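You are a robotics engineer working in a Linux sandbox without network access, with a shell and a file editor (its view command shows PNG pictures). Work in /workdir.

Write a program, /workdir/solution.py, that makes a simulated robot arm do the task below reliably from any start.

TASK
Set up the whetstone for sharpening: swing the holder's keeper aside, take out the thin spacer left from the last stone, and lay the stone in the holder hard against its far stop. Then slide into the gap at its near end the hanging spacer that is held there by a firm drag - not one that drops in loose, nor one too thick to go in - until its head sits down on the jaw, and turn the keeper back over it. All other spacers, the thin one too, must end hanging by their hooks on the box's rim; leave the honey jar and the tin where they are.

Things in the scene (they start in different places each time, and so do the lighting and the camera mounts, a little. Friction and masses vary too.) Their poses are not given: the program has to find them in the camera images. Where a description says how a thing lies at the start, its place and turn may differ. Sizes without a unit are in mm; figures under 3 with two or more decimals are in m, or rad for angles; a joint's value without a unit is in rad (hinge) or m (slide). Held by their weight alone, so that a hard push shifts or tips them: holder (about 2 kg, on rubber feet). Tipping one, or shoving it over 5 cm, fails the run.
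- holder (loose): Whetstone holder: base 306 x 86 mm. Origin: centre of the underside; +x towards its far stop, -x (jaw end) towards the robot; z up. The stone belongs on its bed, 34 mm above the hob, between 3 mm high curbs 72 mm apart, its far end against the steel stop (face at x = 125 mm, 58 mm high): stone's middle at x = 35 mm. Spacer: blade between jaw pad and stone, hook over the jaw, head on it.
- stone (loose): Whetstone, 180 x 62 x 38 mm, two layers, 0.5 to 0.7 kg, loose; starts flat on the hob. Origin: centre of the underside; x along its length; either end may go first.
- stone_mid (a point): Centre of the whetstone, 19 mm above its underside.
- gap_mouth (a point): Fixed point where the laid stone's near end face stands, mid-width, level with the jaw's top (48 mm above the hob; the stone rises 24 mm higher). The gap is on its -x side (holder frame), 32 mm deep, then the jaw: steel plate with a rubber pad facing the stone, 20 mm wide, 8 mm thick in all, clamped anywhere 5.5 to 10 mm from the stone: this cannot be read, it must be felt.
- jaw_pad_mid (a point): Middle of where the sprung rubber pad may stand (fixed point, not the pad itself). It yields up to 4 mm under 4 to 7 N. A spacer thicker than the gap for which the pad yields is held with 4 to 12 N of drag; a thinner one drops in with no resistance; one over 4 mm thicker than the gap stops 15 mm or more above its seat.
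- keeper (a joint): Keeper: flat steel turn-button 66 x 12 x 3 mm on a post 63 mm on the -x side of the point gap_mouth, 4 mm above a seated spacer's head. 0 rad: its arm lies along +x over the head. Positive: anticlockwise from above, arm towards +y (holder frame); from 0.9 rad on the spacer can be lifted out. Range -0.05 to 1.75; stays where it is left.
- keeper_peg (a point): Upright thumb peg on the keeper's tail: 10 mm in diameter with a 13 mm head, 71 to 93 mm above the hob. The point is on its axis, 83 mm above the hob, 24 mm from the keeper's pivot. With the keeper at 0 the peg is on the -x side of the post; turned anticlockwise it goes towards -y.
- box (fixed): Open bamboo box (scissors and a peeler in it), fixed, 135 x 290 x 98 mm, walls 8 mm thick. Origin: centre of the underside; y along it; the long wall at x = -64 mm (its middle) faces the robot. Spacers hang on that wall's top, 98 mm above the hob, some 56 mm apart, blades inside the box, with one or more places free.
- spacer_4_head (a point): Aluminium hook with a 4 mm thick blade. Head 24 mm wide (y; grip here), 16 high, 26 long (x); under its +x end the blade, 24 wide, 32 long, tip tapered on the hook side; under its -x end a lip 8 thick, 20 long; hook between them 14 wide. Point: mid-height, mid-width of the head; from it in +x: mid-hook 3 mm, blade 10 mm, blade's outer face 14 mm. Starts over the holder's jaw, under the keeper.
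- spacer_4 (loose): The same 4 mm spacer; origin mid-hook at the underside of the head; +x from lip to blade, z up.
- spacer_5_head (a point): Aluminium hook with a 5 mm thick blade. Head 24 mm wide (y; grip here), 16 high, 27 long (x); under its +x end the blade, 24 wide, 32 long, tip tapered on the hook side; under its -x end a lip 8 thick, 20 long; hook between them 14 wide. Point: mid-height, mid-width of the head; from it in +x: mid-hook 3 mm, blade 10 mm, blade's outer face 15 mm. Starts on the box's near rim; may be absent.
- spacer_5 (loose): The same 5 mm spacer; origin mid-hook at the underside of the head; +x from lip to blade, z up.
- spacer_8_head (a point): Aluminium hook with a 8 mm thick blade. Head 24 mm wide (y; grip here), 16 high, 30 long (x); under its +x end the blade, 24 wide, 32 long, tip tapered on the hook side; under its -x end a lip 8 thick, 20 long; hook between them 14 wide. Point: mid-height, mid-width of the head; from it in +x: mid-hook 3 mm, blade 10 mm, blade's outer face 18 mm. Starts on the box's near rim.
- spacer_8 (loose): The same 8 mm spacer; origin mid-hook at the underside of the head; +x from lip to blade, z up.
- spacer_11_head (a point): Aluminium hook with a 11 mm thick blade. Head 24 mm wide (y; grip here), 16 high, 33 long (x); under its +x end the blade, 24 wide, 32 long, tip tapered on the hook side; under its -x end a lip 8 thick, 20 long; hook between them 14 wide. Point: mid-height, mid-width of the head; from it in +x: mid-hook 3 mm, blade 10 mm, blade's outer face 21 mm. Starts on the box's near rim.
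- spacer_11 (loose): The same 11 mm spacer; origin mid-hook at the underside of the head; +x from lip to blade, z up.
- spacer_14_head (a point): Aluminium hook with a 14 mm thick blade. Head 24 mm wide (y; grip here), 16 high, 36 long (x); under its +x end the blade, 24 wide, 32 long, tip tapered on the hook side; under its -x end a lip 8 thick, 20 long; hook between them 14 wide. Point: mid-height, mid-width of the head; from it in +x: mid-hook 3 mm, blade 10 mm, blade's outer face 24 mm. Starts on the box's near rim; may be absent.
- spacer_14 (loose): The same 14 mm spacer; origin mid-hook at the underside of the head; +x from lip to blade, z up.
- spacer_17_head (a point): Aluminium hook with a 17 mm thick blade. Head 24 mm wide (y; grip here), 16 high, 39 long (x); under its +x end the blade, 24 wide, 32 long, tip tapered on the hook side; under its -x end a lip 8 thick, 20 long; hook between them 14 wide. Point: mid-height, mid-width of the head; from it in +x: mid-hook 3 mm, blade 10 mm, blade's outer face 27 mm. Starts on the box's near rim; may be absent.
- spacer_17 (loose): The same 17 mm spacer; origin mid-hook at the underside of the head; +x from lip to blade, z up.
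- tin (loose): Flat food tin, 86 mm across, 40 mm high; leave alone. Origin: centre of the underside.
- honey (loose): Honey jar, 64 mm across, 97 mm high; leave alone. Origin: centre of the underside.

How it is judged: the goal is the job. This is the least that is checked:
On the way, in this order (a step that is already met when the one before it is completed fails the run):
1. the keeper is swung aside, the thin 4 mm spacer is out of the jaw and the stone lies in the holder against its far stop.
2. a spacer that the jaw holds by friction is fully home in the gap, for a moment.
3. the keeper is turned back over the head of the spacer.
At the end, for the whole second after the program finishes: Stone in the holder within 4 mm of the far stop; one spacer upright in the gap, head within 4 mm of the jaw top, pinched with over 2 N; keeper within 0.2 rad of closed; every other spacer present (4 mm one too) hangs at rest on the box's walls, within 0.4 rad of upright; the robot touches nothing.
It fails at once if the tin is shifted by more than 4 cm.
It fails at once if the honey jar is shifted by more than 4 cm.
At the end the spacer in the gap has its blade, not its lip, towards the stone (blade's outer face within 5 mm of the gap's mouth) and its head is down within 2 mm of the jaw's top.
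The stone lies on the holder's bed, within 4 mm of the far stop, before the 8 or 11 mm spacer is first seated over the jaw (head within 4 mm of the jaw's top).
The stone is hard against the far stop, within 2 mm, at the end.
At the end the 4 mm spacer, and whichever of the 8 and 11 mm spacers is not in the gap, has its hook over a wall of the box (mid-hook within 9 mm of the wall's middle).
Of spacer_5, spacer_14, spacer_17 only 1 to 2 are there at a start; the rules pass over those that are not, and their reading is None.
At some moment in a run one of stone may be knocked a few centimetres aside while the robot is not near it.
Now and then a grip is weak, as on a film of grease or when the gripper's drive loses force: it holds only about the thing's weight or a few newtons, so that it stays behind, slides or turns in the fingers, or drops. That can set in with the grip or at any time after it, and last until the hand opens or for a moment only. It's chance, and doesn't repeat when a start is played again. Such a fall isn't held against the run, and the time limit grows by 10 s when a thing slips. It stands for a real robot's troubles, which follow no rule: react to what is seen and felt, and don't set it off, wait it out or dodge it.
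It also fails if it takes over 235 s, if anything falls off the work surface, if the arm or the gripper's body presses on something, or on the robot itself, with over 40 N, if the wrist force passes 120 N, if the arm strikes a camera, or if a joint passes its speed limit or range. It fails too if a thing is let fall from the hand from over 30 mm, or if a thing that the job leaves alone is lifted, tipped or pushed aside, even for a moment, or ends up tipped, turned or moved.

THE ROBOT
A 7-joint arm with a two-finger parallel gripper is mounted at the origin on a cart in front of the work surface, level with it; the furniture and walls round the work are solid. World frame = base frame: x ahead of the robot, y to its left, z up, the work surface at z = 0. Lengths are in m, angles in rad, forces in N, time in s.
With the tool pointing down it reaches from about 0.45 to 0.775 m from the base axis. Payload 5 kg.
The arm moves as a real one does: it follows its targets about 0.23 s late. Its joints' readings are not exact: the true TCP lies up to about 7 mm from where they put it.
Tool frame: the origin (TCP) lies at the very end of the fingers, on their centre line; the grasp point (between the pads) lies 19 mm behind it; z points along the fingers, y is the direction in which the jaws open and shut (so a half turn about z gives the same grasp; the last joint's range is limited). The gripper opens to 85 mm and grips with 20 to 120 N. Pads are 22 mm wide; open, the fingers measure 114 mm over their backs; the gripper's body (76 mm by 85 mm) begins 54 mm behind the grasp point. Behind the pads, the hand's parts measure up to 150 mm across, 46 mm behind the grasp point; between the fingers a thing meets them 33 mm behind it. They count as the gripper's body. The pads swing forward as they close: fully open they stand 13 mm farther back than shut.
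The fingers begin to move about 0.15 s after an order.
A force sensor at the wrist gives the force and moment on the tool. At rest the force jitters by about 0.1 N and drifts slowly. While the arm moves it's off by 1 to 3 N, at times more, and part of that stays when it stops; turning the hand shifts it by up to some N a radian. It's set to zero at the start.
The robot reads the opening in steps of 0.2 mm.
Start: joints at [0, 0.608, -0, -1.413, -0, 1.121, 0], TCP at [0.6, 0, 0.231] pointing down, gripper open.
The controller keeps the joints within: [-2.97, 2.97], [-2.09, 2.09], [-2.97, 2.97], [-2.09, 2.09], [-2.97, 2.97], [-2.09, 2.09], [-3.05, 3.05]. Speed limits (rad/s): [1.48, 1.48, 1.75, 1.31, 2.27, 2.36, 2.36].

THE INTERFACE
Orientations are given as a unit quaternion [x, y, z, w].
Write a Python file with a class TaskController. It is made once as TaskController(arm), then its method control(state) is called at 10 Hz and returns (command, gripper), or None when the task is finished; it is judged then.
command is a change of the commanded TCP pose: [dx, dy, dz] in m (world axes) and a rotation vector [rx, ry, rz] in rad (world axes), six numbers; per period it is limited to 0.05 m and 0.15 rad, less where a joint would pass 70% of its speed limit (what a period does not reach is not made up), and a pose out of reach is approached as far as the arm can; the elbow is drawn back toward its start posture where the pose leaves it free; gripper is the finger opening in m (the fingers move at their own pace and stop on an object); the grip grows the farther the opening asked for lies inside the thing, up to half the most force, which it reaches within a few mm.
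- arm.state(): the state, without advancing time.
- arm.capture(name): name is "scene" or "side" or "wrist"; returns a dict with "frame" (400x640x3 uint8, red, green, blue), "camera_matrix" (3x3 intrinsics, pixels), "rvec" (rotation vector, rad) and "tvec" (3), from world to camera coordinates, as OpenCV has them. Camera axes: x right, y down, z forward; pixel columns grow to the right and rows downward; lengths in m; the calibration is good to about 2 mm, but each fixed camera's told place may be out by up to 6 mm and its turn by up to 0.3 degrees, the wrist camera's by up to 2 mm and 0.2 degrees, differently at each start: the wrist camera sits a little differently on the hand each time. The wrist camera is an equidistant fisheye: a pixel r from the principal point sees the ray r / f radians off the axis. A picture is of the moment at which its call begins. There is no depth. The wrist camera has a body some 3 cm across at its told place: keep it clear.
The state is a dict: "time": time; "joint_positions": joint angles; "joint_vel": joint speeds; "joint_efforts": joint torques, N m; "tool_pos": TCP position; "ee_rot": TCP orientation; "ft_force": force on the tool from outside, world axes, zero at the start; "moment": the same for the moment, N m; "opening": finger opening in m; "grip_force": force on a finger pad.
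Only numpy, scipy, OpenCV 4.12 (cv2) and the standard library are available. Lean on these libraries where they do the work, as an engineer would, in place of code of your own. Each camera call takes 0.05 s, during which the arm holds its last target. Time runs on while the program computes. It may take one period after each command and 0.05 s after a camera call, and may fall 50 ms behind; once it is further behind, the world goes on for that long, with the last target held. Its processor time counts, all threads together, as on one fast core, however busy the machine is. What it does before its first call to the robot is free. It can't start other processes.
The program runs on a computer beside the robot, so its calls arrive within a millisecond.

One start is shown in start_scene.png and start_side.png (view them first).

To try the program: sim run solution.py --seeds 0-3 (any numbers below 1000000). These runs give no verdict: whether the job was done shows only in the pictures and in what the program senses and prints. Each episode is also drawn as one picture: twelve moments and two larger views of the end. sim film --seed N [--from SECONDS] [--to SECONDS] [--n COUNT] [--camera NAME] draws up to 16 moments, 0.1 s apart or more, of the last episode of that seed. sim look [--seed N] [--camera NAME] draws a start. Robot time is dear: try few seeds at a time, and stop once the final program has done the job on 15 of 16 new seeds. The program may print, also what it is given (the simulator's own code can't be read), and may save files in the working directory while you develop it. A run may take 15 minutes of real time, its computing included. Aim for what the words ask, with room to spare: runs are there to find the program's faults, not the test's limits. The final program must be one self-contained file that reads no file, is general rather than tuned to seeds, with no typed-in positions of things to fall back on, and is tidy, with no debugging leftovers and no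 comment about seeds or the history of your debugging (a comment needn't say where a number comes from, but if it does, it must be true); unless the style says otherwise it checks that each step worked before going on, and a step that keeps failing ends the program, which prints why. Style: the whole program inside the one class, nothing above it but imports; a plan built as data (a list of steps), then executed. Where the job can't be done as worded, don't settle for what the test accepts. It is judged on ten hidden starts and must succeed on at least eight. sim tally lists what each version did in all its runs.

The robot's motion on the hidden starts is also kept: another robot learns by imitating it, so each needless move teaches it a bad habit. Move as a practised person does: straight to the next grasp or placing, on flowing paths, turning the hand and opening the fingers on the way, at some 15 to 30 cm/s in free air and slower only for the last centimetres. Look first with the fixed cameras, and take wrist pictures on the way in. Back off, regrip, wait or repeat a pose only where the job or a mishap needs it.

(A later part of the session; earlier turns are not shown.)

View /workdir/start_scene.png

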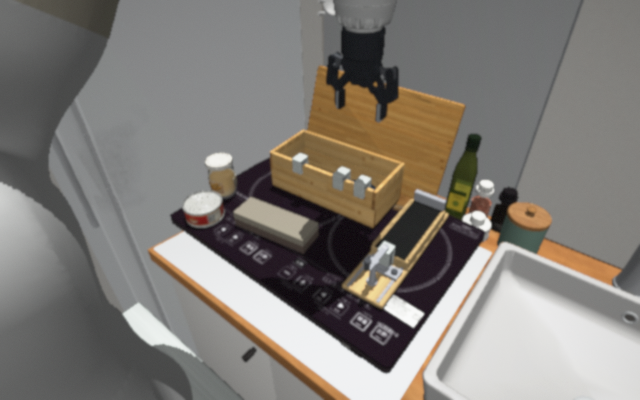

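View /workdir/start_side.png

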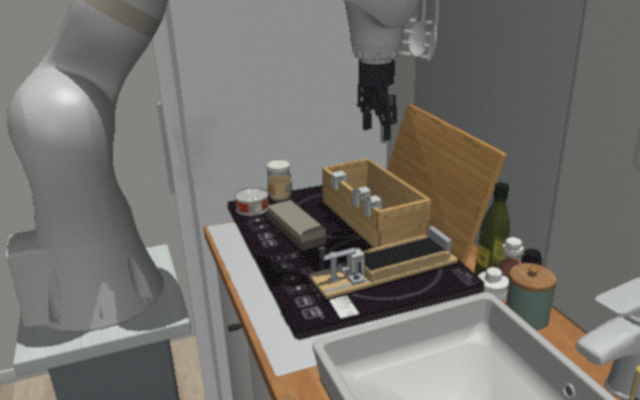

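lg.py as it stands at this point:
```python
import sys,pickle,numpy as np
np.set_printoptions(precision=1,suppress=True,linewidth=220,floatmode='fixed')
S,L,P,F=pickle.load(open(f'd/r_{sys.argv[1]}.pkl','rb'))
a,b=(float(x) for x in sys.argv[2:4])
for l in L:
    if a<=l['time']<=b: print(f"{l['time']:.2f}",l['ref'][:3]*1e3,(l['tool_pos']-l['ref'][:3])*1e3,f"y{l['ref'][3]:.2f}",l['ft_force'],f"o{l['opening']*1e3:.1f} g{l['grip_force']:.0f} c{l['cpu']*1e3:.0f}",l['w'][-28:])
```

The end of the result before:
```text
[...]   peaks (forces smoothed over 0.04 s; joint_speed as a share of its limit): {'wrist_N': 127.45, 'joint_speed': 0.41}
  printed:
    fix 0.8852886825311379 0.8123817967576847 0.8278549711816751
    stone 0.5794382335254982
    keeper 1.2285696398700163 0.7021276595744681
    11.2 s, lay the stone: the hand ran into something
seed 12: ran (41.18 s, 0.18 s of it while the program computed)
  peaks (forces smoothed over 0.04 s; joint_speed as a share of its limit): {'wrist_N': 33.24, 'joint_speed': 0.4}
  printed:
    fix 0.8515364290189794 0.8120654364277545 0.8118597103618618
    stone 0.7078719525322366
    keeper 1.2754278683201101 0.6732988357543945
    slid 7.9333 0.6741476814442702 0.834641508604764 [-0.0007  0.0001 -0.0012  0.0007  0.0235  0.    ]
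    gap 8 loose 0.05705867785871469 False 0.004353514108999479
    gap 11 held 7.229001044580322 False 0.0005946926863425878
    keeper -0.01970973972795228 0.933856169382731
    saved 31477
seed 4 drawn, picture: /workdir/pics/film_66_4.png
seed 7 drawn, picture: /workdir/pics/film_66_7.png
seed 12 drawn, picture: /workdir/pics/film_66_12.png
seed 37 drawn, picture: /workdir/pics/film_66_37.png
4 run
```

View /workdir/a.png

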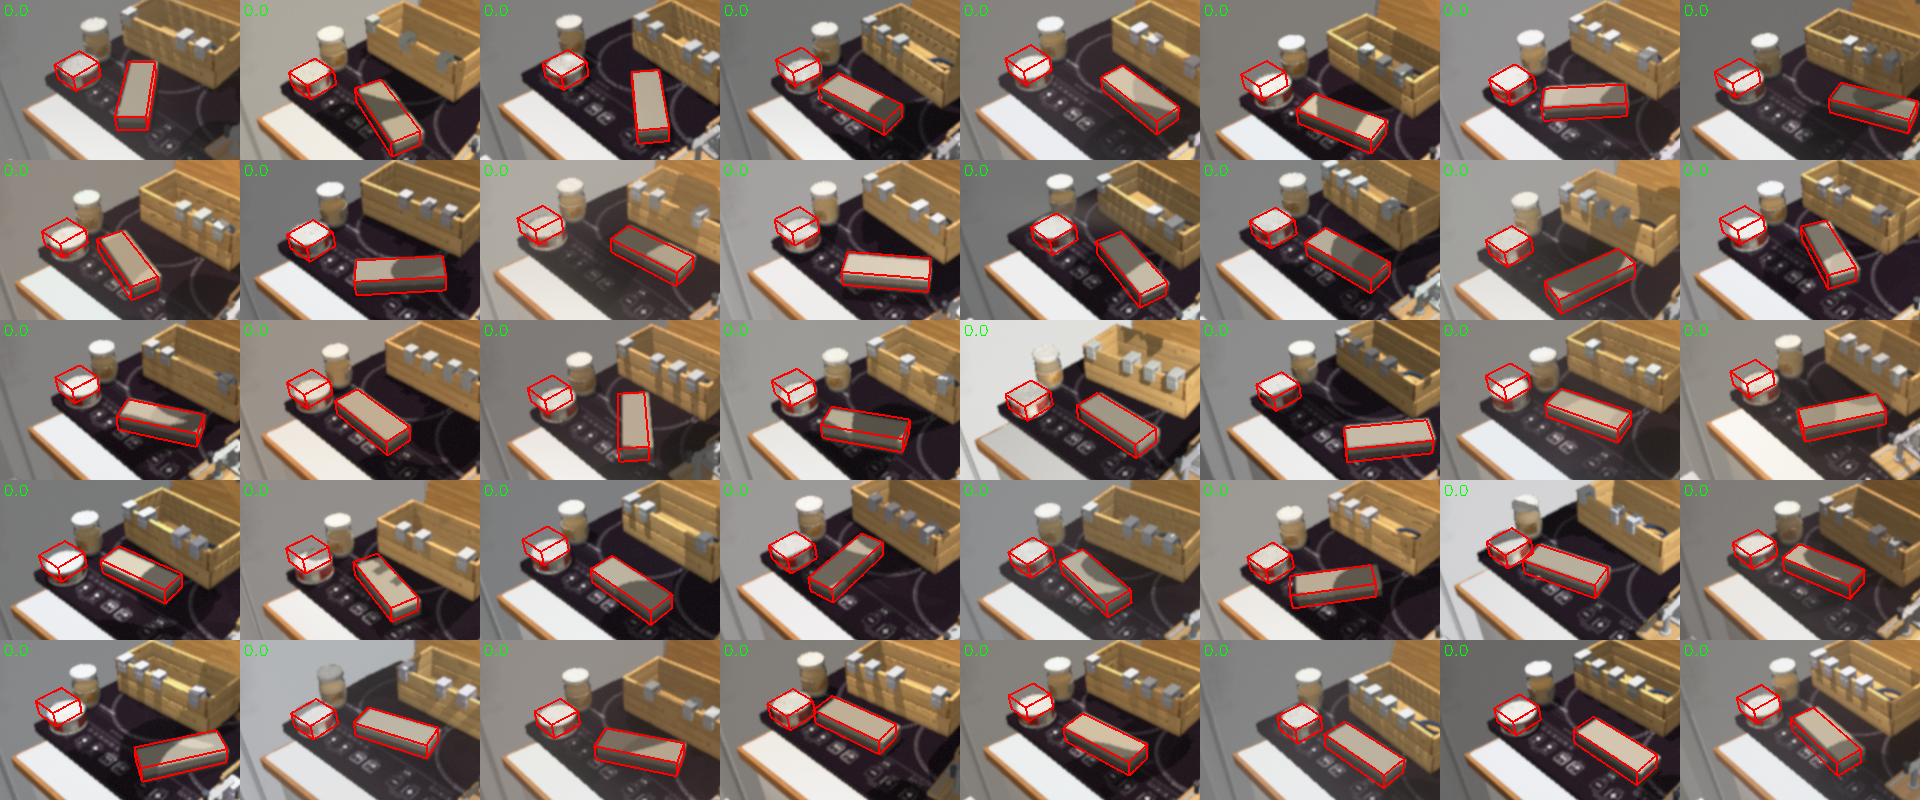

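```bash
cd /workdir; sim film --seed 7 --from 11 --to 17.3 --n 12 --camera side; sim film --seed 37 --from 10.2 --to 11.4 --n 12 --camera side
```

View /workdir/pics/film_66_7.png

View /workdir/pics/film_66_37.png

```text
picture: /workdir/pics/part_1_7.png
picture: /workdir/pics/part_2_37.png
```

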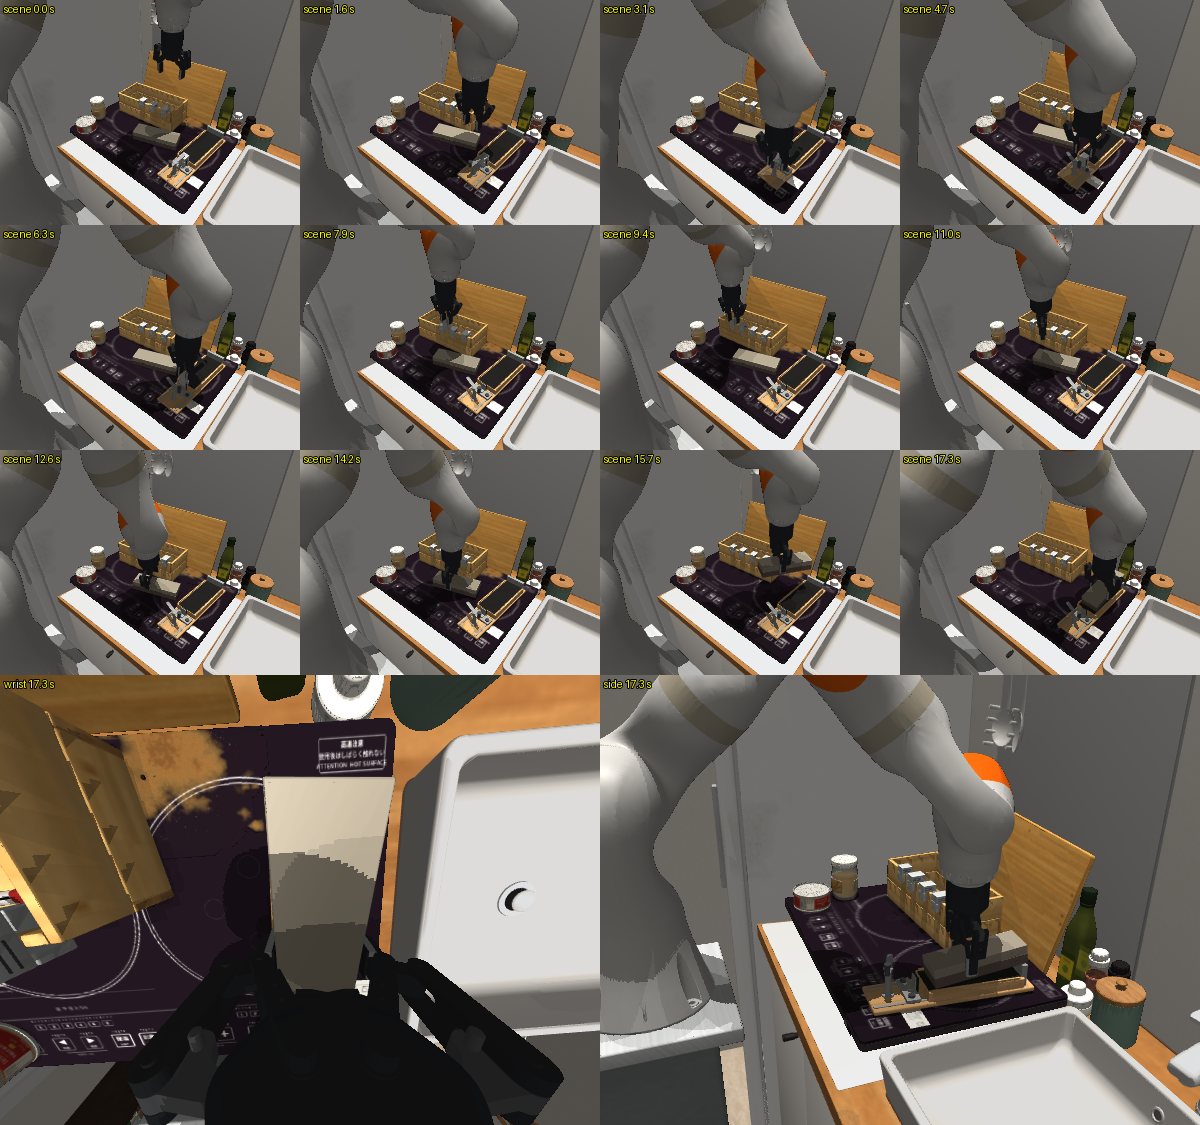

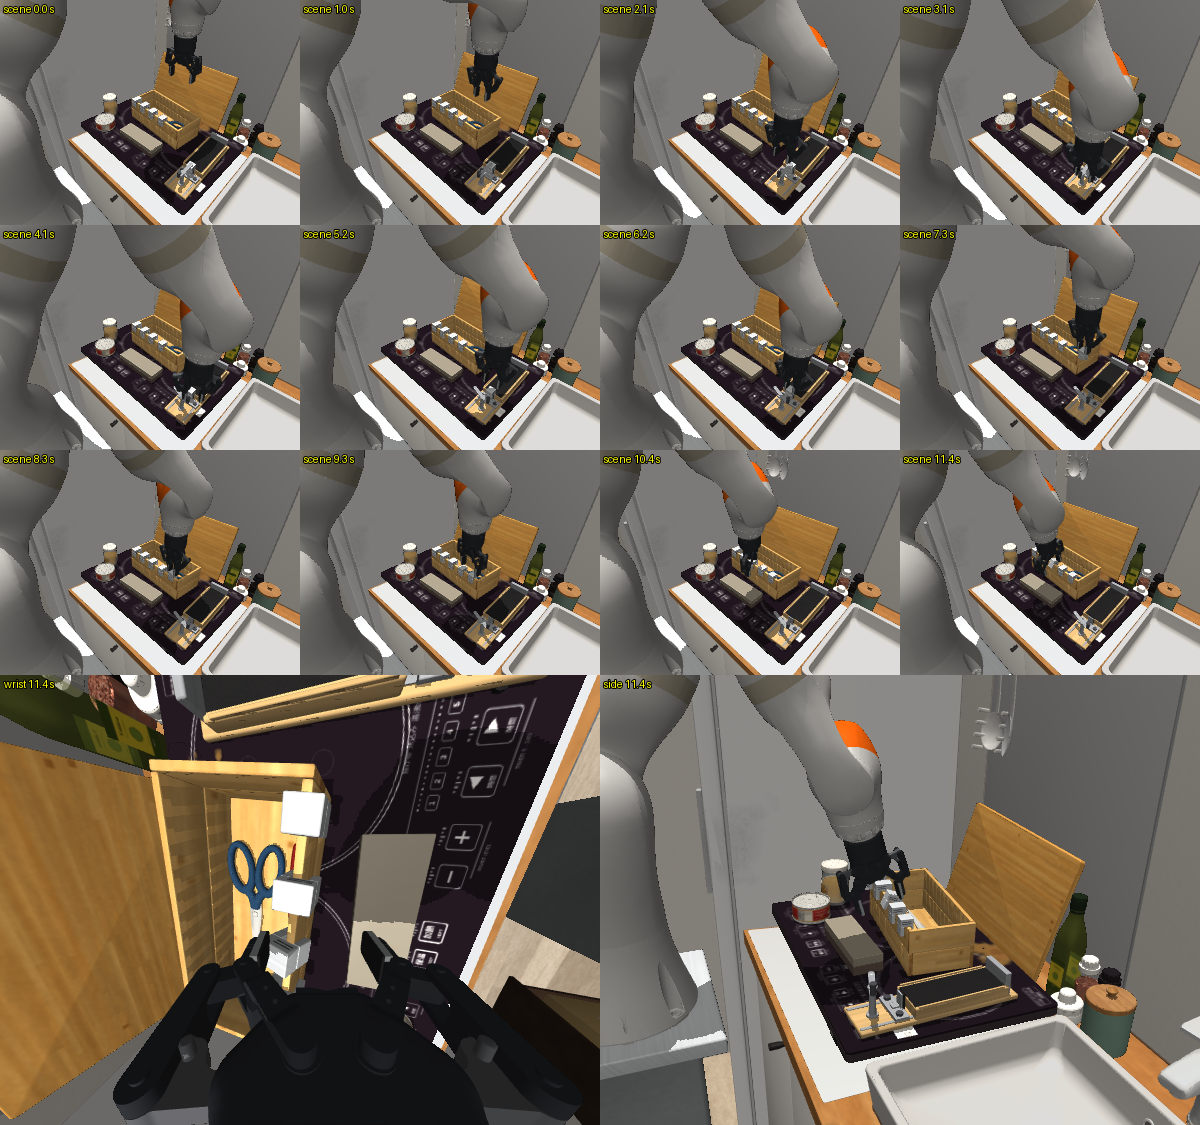

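View /workdir/pics/part_1_7.png

View /workdir/pics/part_2_37.png

```bash
cd /workdir; sim film --seed 7 --from 16.2 --to 17.3 --n 12 --camera side; python3 lg.py 31477 5.5 19.5 | cut -c1-125
```

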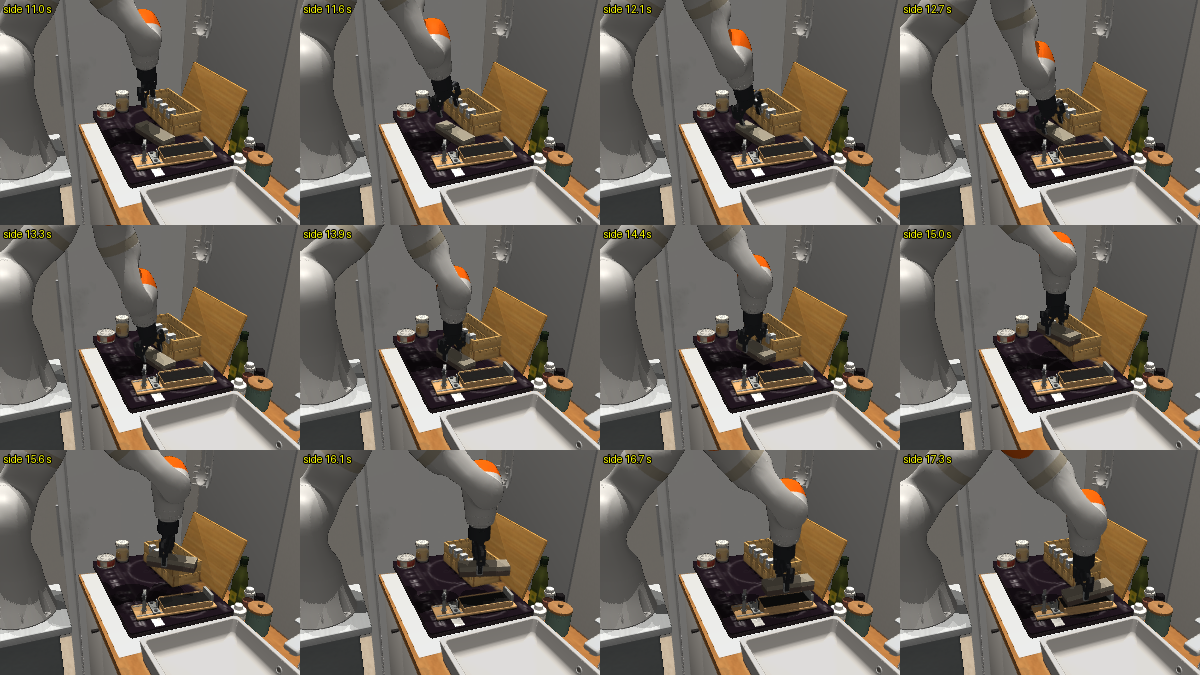

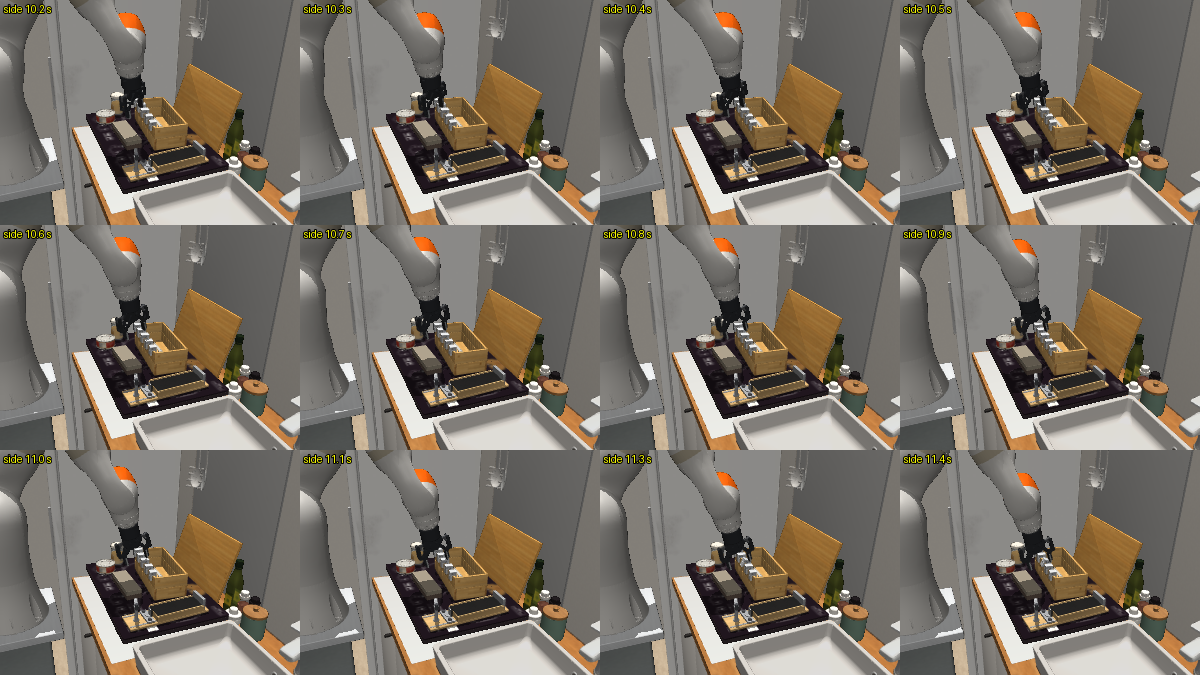

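```text
picture: /workdir/pics/part_3_7.png
5.58 [ 437.9 -170.4   53.3] [-0.1 -0.0  5.0] y-0.07 [-0.1 -0.1 -0.6] o38.0 g0 c0 _away/pick_spacer/grip/pause
5.68 [ 437.9 -170.4   53.3] [-0.0  0.0  1.8] y-0.07 [-0.2 -0.1 -0.7] o38.0 g0 c0 _away/pick_spacer/grip/pause
5.78 [ 437.9 -170.4   53.3] [-0.0 -0.0  0.6] y-0.07 [-0.1  0.2 -0.0] o32.0 g0 c0 _away/pick_spacer/grip/pause
5.88 [ 437.9 -170.4   69.3] [  0.1   0.0 -15.5] y-0.07 [-2.6  1.7 16.1] o22.2 g57 c0 clear_away/hang/reach/move
5.98 [ 437.9 -170.4   85.2] [ -0.0   0.0 -30.8] y-0.07 [-0.2 -0.0 -1.4] o22.2 g57 c0 clear_away/hang/reach/move
6.08 [ 438.3 -169.2  101.6] [ -0.5  -1.1 -43.0] y-0.07 [-0.3 -0.0 -1.5] o22.2 g57 c1 clear_away/hang/reach/move
6.18 [ 440.5 -162.9  120.4] [ -2.6  -7.4 -52.7] y-0.07 [-0.6  0.2 -1.5] o22.2 g57 c67 clear_away/hang/reach/move
6.33 [ 442.7 -156.5  139.1] [ -4.3 -13.2 -53.1] y-0.07 [-0.2 -0.5 -1.8] o22.2 g57 c0 clear_away/hang/reach/move
6.43 [ 445.0 -150.2  157.9] [ -5.7 -17.5 -58.0] y-0.07 [-0.4 -0.6 -1.8] o22.2 g57 c0 clear_away/hang/reach/move
6.53 [ 452.6 -128.5  159.9] [-11.8 -35.3 -44.0] y-0.07 [-0.8 -0.4 -1.7] o22.2 g57 c85 clear_away/hang/reach/move
6.68 [ 460.9 -104.9  159.8] [-17.0 -50.8 -21.5] y-0.07 [-0.8 -0.8  0.5] o22.2 g57 c0 clear_away/hang/reach/move
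6.78 [469.2 -81.2 159.7] [-22.0 -65.0 -10.5] y-0.07 [-0.5 -0.7  0.5] o22.2 g57 c0 clear_away/hang/reach/move
6.88 [477.4 -58.0 159.6] [-24.8 -73.4  -3.7] y-0.07 [-0.7 -0.7  0.4] o22.2 g57 c102 clear_away/hang/reach/move
7.03 [485.7 -34.5 159.5] [-23.6 -70.1  -0.3] y-0.07 [ 0.2 -0.3 -0.9] o22.2 g57 c0 clear_away/hang/reach/move
7.13 [494.0 -10.9 159.4] [-25.1 -74.6   0.2] y-0.07 [-1.0 -0.4  0.1] o22.2 g57 c0 clear_away/hang/reach/move
7.23 [502.2  12.2 159.5] [-25.6 -76.8   0.1] y-0.07 [-0.4 -0.6 -0.5] o22.2 g57 c107 clear_away/hang/reach/move
7.38 [510.4  35.6 159.4] [-23.5 -70.6   0.1] y-0.07 [-0.0 -0.3  0.1] o22.2 g57 c0 clear_away/hang/reach/move
7.48 [518.7  59.1 159.3] [-24.9 -74.6   0.1] y-0.07 [-0.1  0.0 -0.3] o22.2 g57 c0 clear_away/hang/reach/move
7.58 [525.0  76.8 155.9] [-23.7 -71.4   3.6] y-0.07 [ 0.1 -0.5  0.4] o22.2 g57 c119 clear_away/hang/reach/move
7.73 [529.7  90.2 149.4] [-18.2 -55.5   9.9] y-0.07 [ 0.1 -0.1  0.0] o22.2 g57 c0 clear_away/hang/reach/move
7.83 [529.7  90.2 140.4] [-12.0 -37.7  17.7] y-0.07 [ 0.1  0.2 -0.2] o22.2 g57 c0 clear_away/hang/reach/move
7.93 [530.1  90.0 132.4] [ -7.0 -21.4  22.8] y-0.07 [0.4 1.2 0.3] o22.2 g57 c133 clear_away/hang/reach/move
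8.08 [530.1  90.0 123.4] [-2.0 -6.1 24.7] y-0.07 [-0.2  1.0 -0.6] o22.2 g57 c0 clear_away/hang/reach/move
8.18 [530.1  90.0 114.5] [-0.5 -1.5 27.3] y-0.07 [ 0.4  0.7 -0.5] o22.2 g57 c0 clear_away/hang/reach/move
8.28 [530.1  90.2 105.5] [-0.0 -0.4 28.7] y-0.07 [ 0.1 -0.3 -0.3] o22.2 g57 c105 clear_away/hang/reach/move
8.43 [530.1  90.2 105.5] [ 0.1 -0.1 17.8] y-0.07 [-0.1 -0.1 -0.1] o22.2 g57 c0 clear_away/hang/pause
8.53 [530.1  90.2 105.5] [ 0.1 -0.1 10.9] y-0.07 [-0.3  0.0 -1.1] o22.2 g57 c0 clear_away/hang/pause
8.63 [530.1  90.2 105.5] [ 0.0 -0.0  5.3] y-0.07 [-0.2  0.2 -0.9] o22.2 g57 c0 lear_away/hang/release/pause
8.73 [530.1  90.2 105.5] [-0.0 -0.0  1.9] y-0.07 [-0.2  0.3 -1.0] o22.2 g57 c0 lear_away/hang/release/pause
8.83 [529.8  90.2 115.5] [ 0.2 -0.0 -9.3] y-0.07 [-0.1  0.2  0.2] o28.2 g0 c0 clear_away/hang/release/move
8.93 [529.6  90.2 125.5] [  0.4  -0.0 -19.2] y-0.07 [-0.3 -0.1 -0.2] o37.9 g0 c0 clear_away/hang/release/move
9.03 [522.8  83.5 123.2] [  7.2   6.7 -14.3] y0.03 [-0.0  0.0 -0.5] o38.0 g0 c202 _stone/pick_stone/reach/move
9.28 [515.9  76.8 122.5] [13.5 13.1 -4.2] y0.12 [-0.0  0.6 -0.2] o38.0 g0 c0 _stone/pick_stone/reach/move
9.38 [509.1  70.0 122.1] [18.3 18.0 -0.7] y0.22 [ 0.2  0.7 -0.1] o43.9 g0 c0 _stone/pick_stone/reach/move
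9.48 [502.4  63.3 121.8] [21.2 20.9  1.3] y0.32 [0.7 1.0 1.0] o58.5 g0 c92 _stone/pick_stone/reach/move
9.63 [495.6  56.5 121.4] [20.2 19.8  1.2] y0.42 [0.4 0.2 0.6] o73.0 g0 c0 _stone/pick_stone/reach/move
9.73 [488.8  49.8 121.0] [21.4 21.0  1.2] y0.52 [ 0.5 -0.0  0.2] o73.0 g0 c0 _stone/pick_stone/reach/move
9.83 [481.8  43.3 120.7] [22.4 21.4  1.1] y0.62 [0.0 0.5 0.3] o73.0 g0 c92 _stone/pick_stone/reach/move
9.98 [474.9  36.6 120.3] [20.7 19.6  1.0] y0.71 [-0.1  0.1  0.3] o73.0 g0 c0 _stone/pick_stone/reach/move
10.08 [468.1  29.9 119.9] [21.8 20.8  1.1] y0.81 [ 0.2 -0.1  0.1] o73.0 g0 c0 _stone/pick_stone/reach/move
10.18 [461.2  23.5 119.5] [22.5 21.3  1.1] y0.91 [ 0.1 -0.0  0.3] o73.0 g0 c79 _stone/pick_stone/reach/move
10.33 [454.4  16.8 119.1] [20.6 19.6  1.1] y1.01 [ 0.8  0.1 -0.2] o73.0 g0 c0 _stone/pick_stone/reach/move
10.43 [447.5  10.1 118.8] [21.7 20.7  1.1] y1.11 [ 0.2  0.3 -0.0] o73.0 g0 c0 _stone/pick_stone/reach/move
10.53 [440.7   3.4 118.6] [22.4 21.5  1.0] y1.20 [-0.3  0.2  0.3] o73.0 g0 c68 _stone/pick_stone/reach/move
10.68 [436.1  -1.1 105.2] [18.4 17.7 13.9] y1.27 [ 0.3 -0.1  0.4] o73.0 g0 c0 _stone/pick_stone/reach/move
10.78 [432.5  -4.7  91.9] [16.4 15.7 26.3] y1.32 [ 0.4 -0.5  0.5] o73.0 g0 c0 _stone/pick_stone/reach/move
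10.88 [432.2  -4.6  82.9] [11.3 10.2 31.3] y1.32 [-0.5  0.1  0.7] o73.0 g0 c65 _stone/pick_stone/reach/move
11.03 [432.2  -4.6  74.0] [ 4.9  3.9 30.1] y1.32 [ 0.0 -0.3  1.0] o73.0 g0 c1 _stone/pick_stone/reach/move
11.13 [432.2  -4.6  65.2] [ 2.4  1.5 30.0] y1.32 [ 0.4 -0.3  0.7] o73.0 g0 c1 _stone/pick_stone/reach/move
11.23 [432.1  -4.5  56.2] [ 1.1  0.3 29.8] y1.32 [-0.1 -0.3  0.4] o73.0 g0 c112 _stone/pick_stone/reach/move
11.38 [432.1  -4.5  47.4] [ 0.4  0.0 26.8] y1.32 [-0.5  0.4  0.1] o73.0 g0 c0 _stone/pick_stone/reach/move
11.48 [432.1  -4.5  38.5] [ 0.3  0.0 28.1] y1.32 [-0.5 -0.2  0.4] o73.0 g0 c0 _stone/pick_stone/reach/move
11.58 [432.3  -4.4  29.4] [ 0.1 -0.1 29.2] y1.32 [-0.1  0.1  0.9] o73.0 g0 c59 _stone/pick_stone/reach/move
11.73 [432.3  -4.4  20.5] [ 0.0 -0.1 26.8] y1.32 [-0.2  0.2  0.5] o73.0 g0 c0 _stone/pick_stone/reach/move
11.83 [432.3  -4.4  11.7] [ 0.1 -0.0 28.2] y1.32 [-0.2 -0.4  0.4] o73.0 g0 c0 _stone/pick_stone/reach/move
11.93 [432.3  -4.3   2.9] [ 0.1 -0.1 29.0] y1.32 [0.1 0.2 0.2] o73.0 g0 c61 _stone/pick_stone/reach/move
12.08 [432.3  -4.3   2.9] [ 0.1 -0.1 17.7] y1.32 [-0.1 -0.3  0.1] o73.0 g0 c0 _stone/pick_stone/grip/pause
12.18 [432.3  -4.3   2.9] [ 0.1 -0.1 10.8] y1.32 [-0.1 -0.2 -0.2] o73.0 g0 c0 _stone/pick_stone/grip/pause
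12.28 [432.3  -4.3   2.9] [ 0.1 -0.0  5.3] y1.32 [ 0.1 -0.1 -0.2] o73.0 g0 c0 _stone/pick_stone/grip/pause
12.38 [432.3  -4.3   2.9] [-0.0  0.0  1.9] y1.32 [-0.0 -0.2 -0.6] o73.0 g0 c0 _stone/pick_stone/grip/pause
12.48 [432.3  -4.3   2.9] [-0.0  0.0  0.7] y1.32 [-0.1  0.0 -0.0] o67.3 g0 c0 _stone/pick_stone/grip/pause
12.58 [432.3  -4.3  18.5] [ -0.1   0.0 -15.1] y1.32 [-7.5  1.1 34.3] o61.3 g58 c2 lay_stone/reach/move
12.68 [432.3  -4.3  34.1] [ -0.1   0.0 -30.2] y1.32 [ 0.1 -0.0 -7.1] o61.1 g66 c0 lay_stone/reach/move
12.78 [432.3  -4.3  49.7] [ -0.2  -0.0 -41.7] y1.32 [-0.2  0.2 -7.0] o61.1 g66 c0 lay_stone/reach/move
12.88 [432.3  -4.3  65.3] [ -0.1  -0.0 -48.5] y1.32 [ 0.2  0.2 -6.8] o61.1 g66 c0 lay_stone/reach/move
12.98 [432.3  -4.3  80.9] [  0.2  -0.1 -51.1] y1.32 [ 0.6  0.3 -6.8] o61.1 g66 c0 lay_stone/reach/move
13.08 [432.3  -4.3  96.6] [  0.4  -0.1 -52.0] y1.32 [ 0.1 -0.4 -5.7] o61.1 g66 c0 lay_stone/reach/move
13.18 [432.3  -4.3 112.2] [  0.5  -0.2 -52.4] y1.32 [-0.0 -0.2 -6.5] o61.1 g66 c1 lay_stone/reach/move
13.28 [436.6 -13.0 127.7] [ -3.6   8.5 -52.5] y1.25 [ 0.1 -0.5 -6.6] o61.1 g66 c46 lay_stone/reach/move
13.43 [442.0 -24.3 135.0] [ -8.9  19.3 -39.1] y1.16 [-0.0  0.6 -6.4] o61.1 g66 c0 lay_stone/reach/move
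13.53 [447.7 -36.1 135.0] [-13.4  28.4 -26.3] y1.06 [-0.6  0.3 -5.7] o61.1 g66 c0 lay_stone/reach/move
13.63 [453.0 -48.2 134.8] [-16.0  34.8 -14.8] y0.96 [-0.6  1.0 -5.4] o61.1 g66 c34 lay_stone/reach/move
13.78 [458.5 -60.1 134.8] [-15.9  34.8  -3.9] y0.87 [-0.4  0.0 -4.9] o61.1 g66 c0 lay_stone/reach/move
13.88 [464.1 -72.1 134.7] [-17.2  37.6  -1.0] y0.77 [ 0.1  0.0 -4.1] o61.1 g66 c0 lay_stone/reach/move
13.98 [469.8 -84.1 134.5] [-18.1  39.2  -0.0] y0.67 [-0.1  0.6 -5.9] o61.1 g66 c38 lay_stone/reach/move
14.13 [475.4 -96.0 134.4] [-16.8  36.1   0.2] y0.57 [ 0.8  0.1 -5.7] o61.1 g66 c0 lay_stone/reach/move
14.23 [ 481.0 -108.0  134.3] [-17.7  38.1   0.2] y0.48 [ 1.0  0.1 -5.9] o61.1 g66 c0 lay_stone/reach/move
14.33 [ 486.9 -119.9  134.1] [-18.6  39.2   0.3] y0.38 [-0.5 -0.4 -6.1] o61.1 g66 c61 lay_stone/reach/move
14.48 [ 492.6 -131.8  134.0] [-17.1  36.0   0.2] y0.28 [-0.2  0.9 -5.7] o61.1 g66 c0 lay_stone/reach/move
14.58 [ 498.2 -143.8  133.9] [-18.0  38.0   0.2] y0.19 [ 0.0  0.8 -6.1] o61.1 g66 c1 lay_stone/reach/move
14.68 [ 504.3 -155.7  133.6] [-18.9  39.2   0.2] y0.09 [-0.6  0.9 -6.4] o61.1 g66 c38 lay_stone/reach/move
14.83 [ 508.5 -164.5  127.6] [-15.9  32.9   6.1] y0.02 [-0.0  0.5 -5.5] o61.1 g66 c0 lay_stone/reach/move
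14.93 [ 510.5 -168.7  112.7] [-13.2  27.3  20.5] y-0.02 [-0.3  0.1 -5.6] o61.1 g66 c0 lay_stone/reach/move
15.03 [ 512.5 -172.9   97.8] [-10.4  21.8  33.3] y-0.05 [ 0.1 -0.9 -5.7] o61.1 g66 c49 lay_stone/reach/move
15.18 [ 514.3 -176.6   83.6] [-6.7 14.4 39.6] y-0.08 [-0.7  0.1 -5.2] o61.1 g66 c0 lay_stone/reach/move
15.28 [ 514.3 -176.6   74.9] [-4.2  9.3 39.2] y-0.08 [ 0.3 -0.0 -5.2] o61.1 g66 c0 lay_stone/reach/move
15.38 [ 514.3 -176.6   66.1] [-2.3  5.3 35.9] y-0.08 [ 0.3  0.0 -6.1] o61.1 g66 c27 lay_stone/reach/move
15.53 [ 514.3 -176.6   57.3] [-0.7  1.7 28.5] y-0.08 [-0.1 -0.2 -6.1] o61.1 g66 c0 lay_stone/reach/move
15.63 [ 514.3 -176.6   48.5] [-0.2  0.4 28.3] y-0.08 [-0.1 -0.3 -5.6] o61.1 g66 c0 lay_stone/reach/move
15.73 [ 514.3 -176.6   39.7] [-0.1  0.1 28.6] y-0.08 [-0.1 -0.0 -5.7] o61.1 g66 c47 lay_stone/reach/move
15.88 [ 514.3 -176.6   39.7] [-0.1 -0.0 17.3] y-0.08 [-0.4 -0.0 -5.9] o61.1 g66 c1 lay_stone/pause
15.98 [ 514.3 -176.6   39.7] [-0.1 -0.0 10.5] y-0.08 [ 0.0  0.3 -6.1] o61.1 g66 c0 lay_stone/pause
16.08 [ 514.3 -176.6   39.7] [-0.2  0.0  5.0] y-0.08 [-0.2  0.3 -6.1] o61.1 g66 c0 lay_stone/pause
16.18 [ 515.0 -176.7   39.7] [-1.0  0.1  1.7] y-0.08 [-0.1  0.2 -6.4] o61.1 g66 c0 lay_stone/feel/nudge
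16.28 [ 515.7 -176.7   39.7] [-1.6  0.2  0.5] y-0.08 [-0.1  0.0 -5.8] o61.1 g66 c0 lay_stone/feel/nudge
16.38 [ 516.4 -176.8   39.7] [-2.1  0.2  0.1] y-0.08 [-0.0  0.0 -5.7] o61.1 g66 c0 lay_stone/feel/nudge
16.48 [ 517.1 -176.8   39.7] [-2.4  0.3 -0.1] y-0.08 [-0.2  0.2 -5.9] o61.1 g66 c0 lay_stone/feel/nudge
16.58 [ 517.8 -176.9   39.7] [-2.5  0.3 -0.1] y-0.08 [-0.1  0.2 -5.8] o61.1 g66 c0 lay_stone/feel/nudge
16.68 [ 518.5 -176.9   39.7] [-2.5  0.3 -0.2] y-0.08 [-0.0  0.1 -5.8] o61.1 g66 c0 lay_stone/feel/nudge
16.78 [ 519.2 -177.0   39.7] [-2.6  0.3 -0.2] y-0.08 [-0.1  0.1 -5.7] o61.1 g66 c0 lay_stone/feel/nudge
16.88 [ 519.9 -177.1   39.7] [-2.6  0.3 -0.2] y-0.08 [-0.4  0.0 -5.8] o61.1 g66 c0 lay_stone/feel/nudge
16.98 [ 517.5 -176.9   39.7] [ 0.0  0.1 -0.3] y-0.08 [-8.2  1.3 -2.8] o61.1 g67 c0 lay_stone/feel/pause
17.08 [ 517.5 -176.9   39.0] [0.0 0.1 0.3] y-0.08 [-10.7   1.6  -1.1] o61.1 g67 c0 lay_stone/feel/nudge
17.18 [ 517.5 -176.9   38.3] [-0.0  0.1  1.1] y-0.08 [-6.8  1.3 -2.5] o61.1 g67 c0 lay_stone/feel/nudge
17.28 [ 517.5 -176.9   37.6] [-0.1  0.1  1.6] y-0.08 [-3.4  0.4 -3.9] o61.1 g67 c0 lay_stone/feel/nudge
17.38 [ 517.5 -176.9   36.9] [-0.1  0.1  2.0] y-0.08 [-1.8  0.3 -4.8] o61.1 g66 c0 lay_stone/feel/nudge
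17.48 [ 517.5 -176.9   36.2] [-0.1  0.1  2.1] y-0.08 [-0.6  0.0 -5.8] o61.1 g66 c0 lay_stone/feel/nudge
17.58 [ 517.5 -176.9   35.5] [-0.2  0.1  2.1] y-0.08 [-0.1  0.0 -5.8] o61.1 g66 c0 lay_stone/feel/nudge
17.68 [ 517.5 -176.9   37.2] [-0.1  0.1  0.0] y-0.08 [-4.3  1.6 18.1] o61.1 g69 c0 lay_stone/feel/pause
17.78 [ 517.5 -176.9   37.2] [-0.0  0.1 -0.1] y-0.08 [-7.9  3.0 29.3] o61.1 g70 c0 lay_stone/release/pause
17.88 [ 517.5 -176.9   37.2] [-0.1  0.1 -0.0] y-0.08 [-6.1  2.2 21.3] o61.1 g70 c0 lay_stone/release/pause
17.98 [ 517.5 -176.9   47.2] [ -0.0   0.0 -10.2] y-0.08 [-0.5  0.1  0.1] o67.0 g0 c1 lay_stone/release/move
18.08 [ 517.5 -176.9   57.2] [ -0.0   0.0 -19.6] y-0.08 [-0.5  0.1 -0.3] o70.1 g0 c0 lay_stone/release/move
18.18 [ 517.5 -176.9   73.2] [ -0.1   0.0 -32.8] y-0.08 [-0.0 -0.1 -0.7] o70.1 g0 c57 pacer/pick_spacer/reach/move
18.33 [ 517.5 -176.9   89.2] [ -0.0   0.0 -40.8] y-0.08 [ 0.1  0.2 -0.8] o70.1 g0 c0 pacer/pick_spacer/reach/move
18.43 [ 518.1 -166.1  105.6] [ -0.5 -10.8 -48.0] y-0.08 [-0.5  0.2 -0.2] o70.1 g0 c0 pacer/pick_spacer/reach/move
18.53 [ 518.6 -154.7  122.0] [ -0.8 -21.7 -52.1] y-0.08 [-0.4 -0.3 -0.3] o70.1 g0 c0 pacer/pick_spacer/reach/move
18.63 [ 519.3 -140.4  135.0] [ -1.2 -33.0 -50.4] y-0.08 [-0.5 -0.9 -0.2] o64.2 g0 c28 pacer/pick_spacer/reach/move
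18.78 [ 520.6 -115.4  135.0] [ -1.9 -49.4 -29.7] y-0.08 [ 0.3 -0.3  0.1] o41.9 g0 c0 pacer/pick_spacer/reach/move
18.88 [521.9 -90.4 135.0] [ -2.7 -64.5 -17.5] y-0.08 [-0.1 -1.3  0.9] o38.0 g0 c1 pacer/pick_spacer/reach/move
18.98 [523.0 -65.4 135.1] [ -2.8 -74.8  -8.3] y-0.08 [ 0.2 -0.6  0.6] o38.0 g0 c37 pacer/pick_spacer/reach/move
19.13 [524.3 -40.5 135.1] [ -2.6 -73.9  -1.2] y-0.08 [-0.5 -0.7  0.9] o38.0 g0 c1 pacer/pick_spacer/reach/move
19.23 [525.5 -15.5 135.1] [ -2.8 -78.9  -0.2] y-0.08 [-0.3 -0.4  0.3] o38.0 g0 c0 pacer/pick_spacer/reach/move
19.33 [526.8   9.4 135.2] [ -2.8 -81.4  -0.1] y-0.08 [0.5 0.5 0.7] o38.0 g0 c54 pacer/pick_spacer/reach/move
19.48 [528.0  34.4 135.2] [ -2.6 -74.7  -0.1] y-0.08 [-0.3 -0.0  0.0] o38.0 g0 c1 pacer/pick_spacer/reach/move
```

View /workdir/pics/part_3_7.png

```bash
cd /workdir; sim film --seed 7 --from 14.6 --to 17.3 --n 12 --camera wrist
```

View /workdir/pics/part_4_7.png

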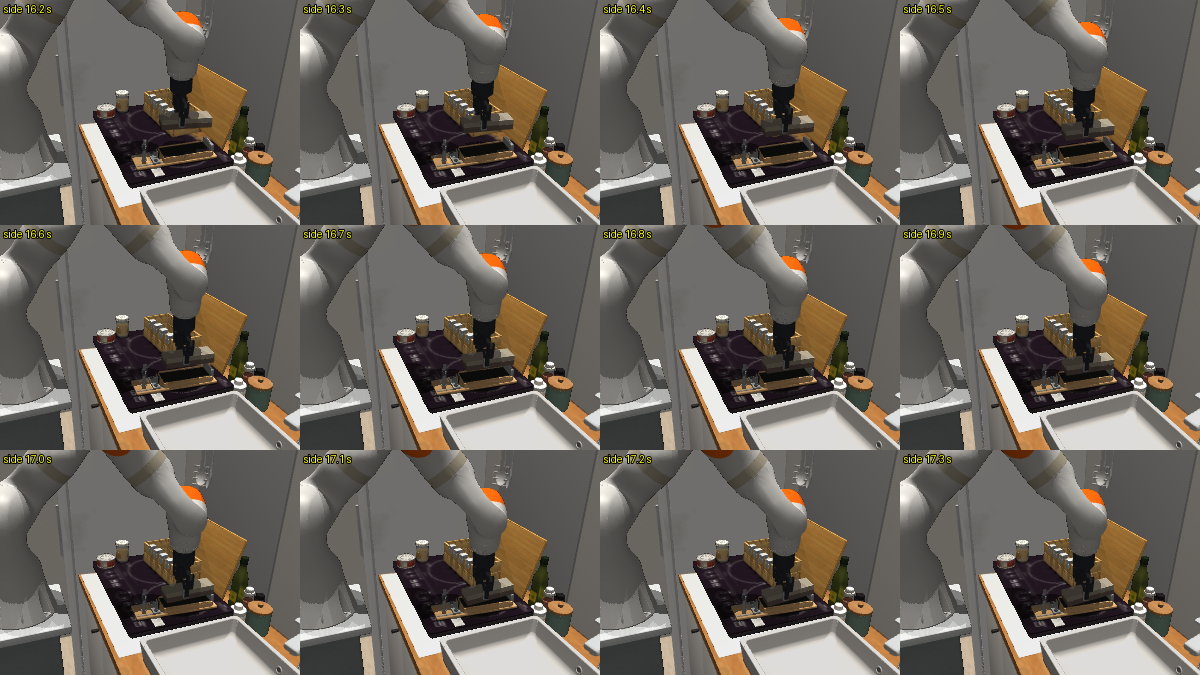

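```text
picture: /workdir/pics/part_4_7.png
```

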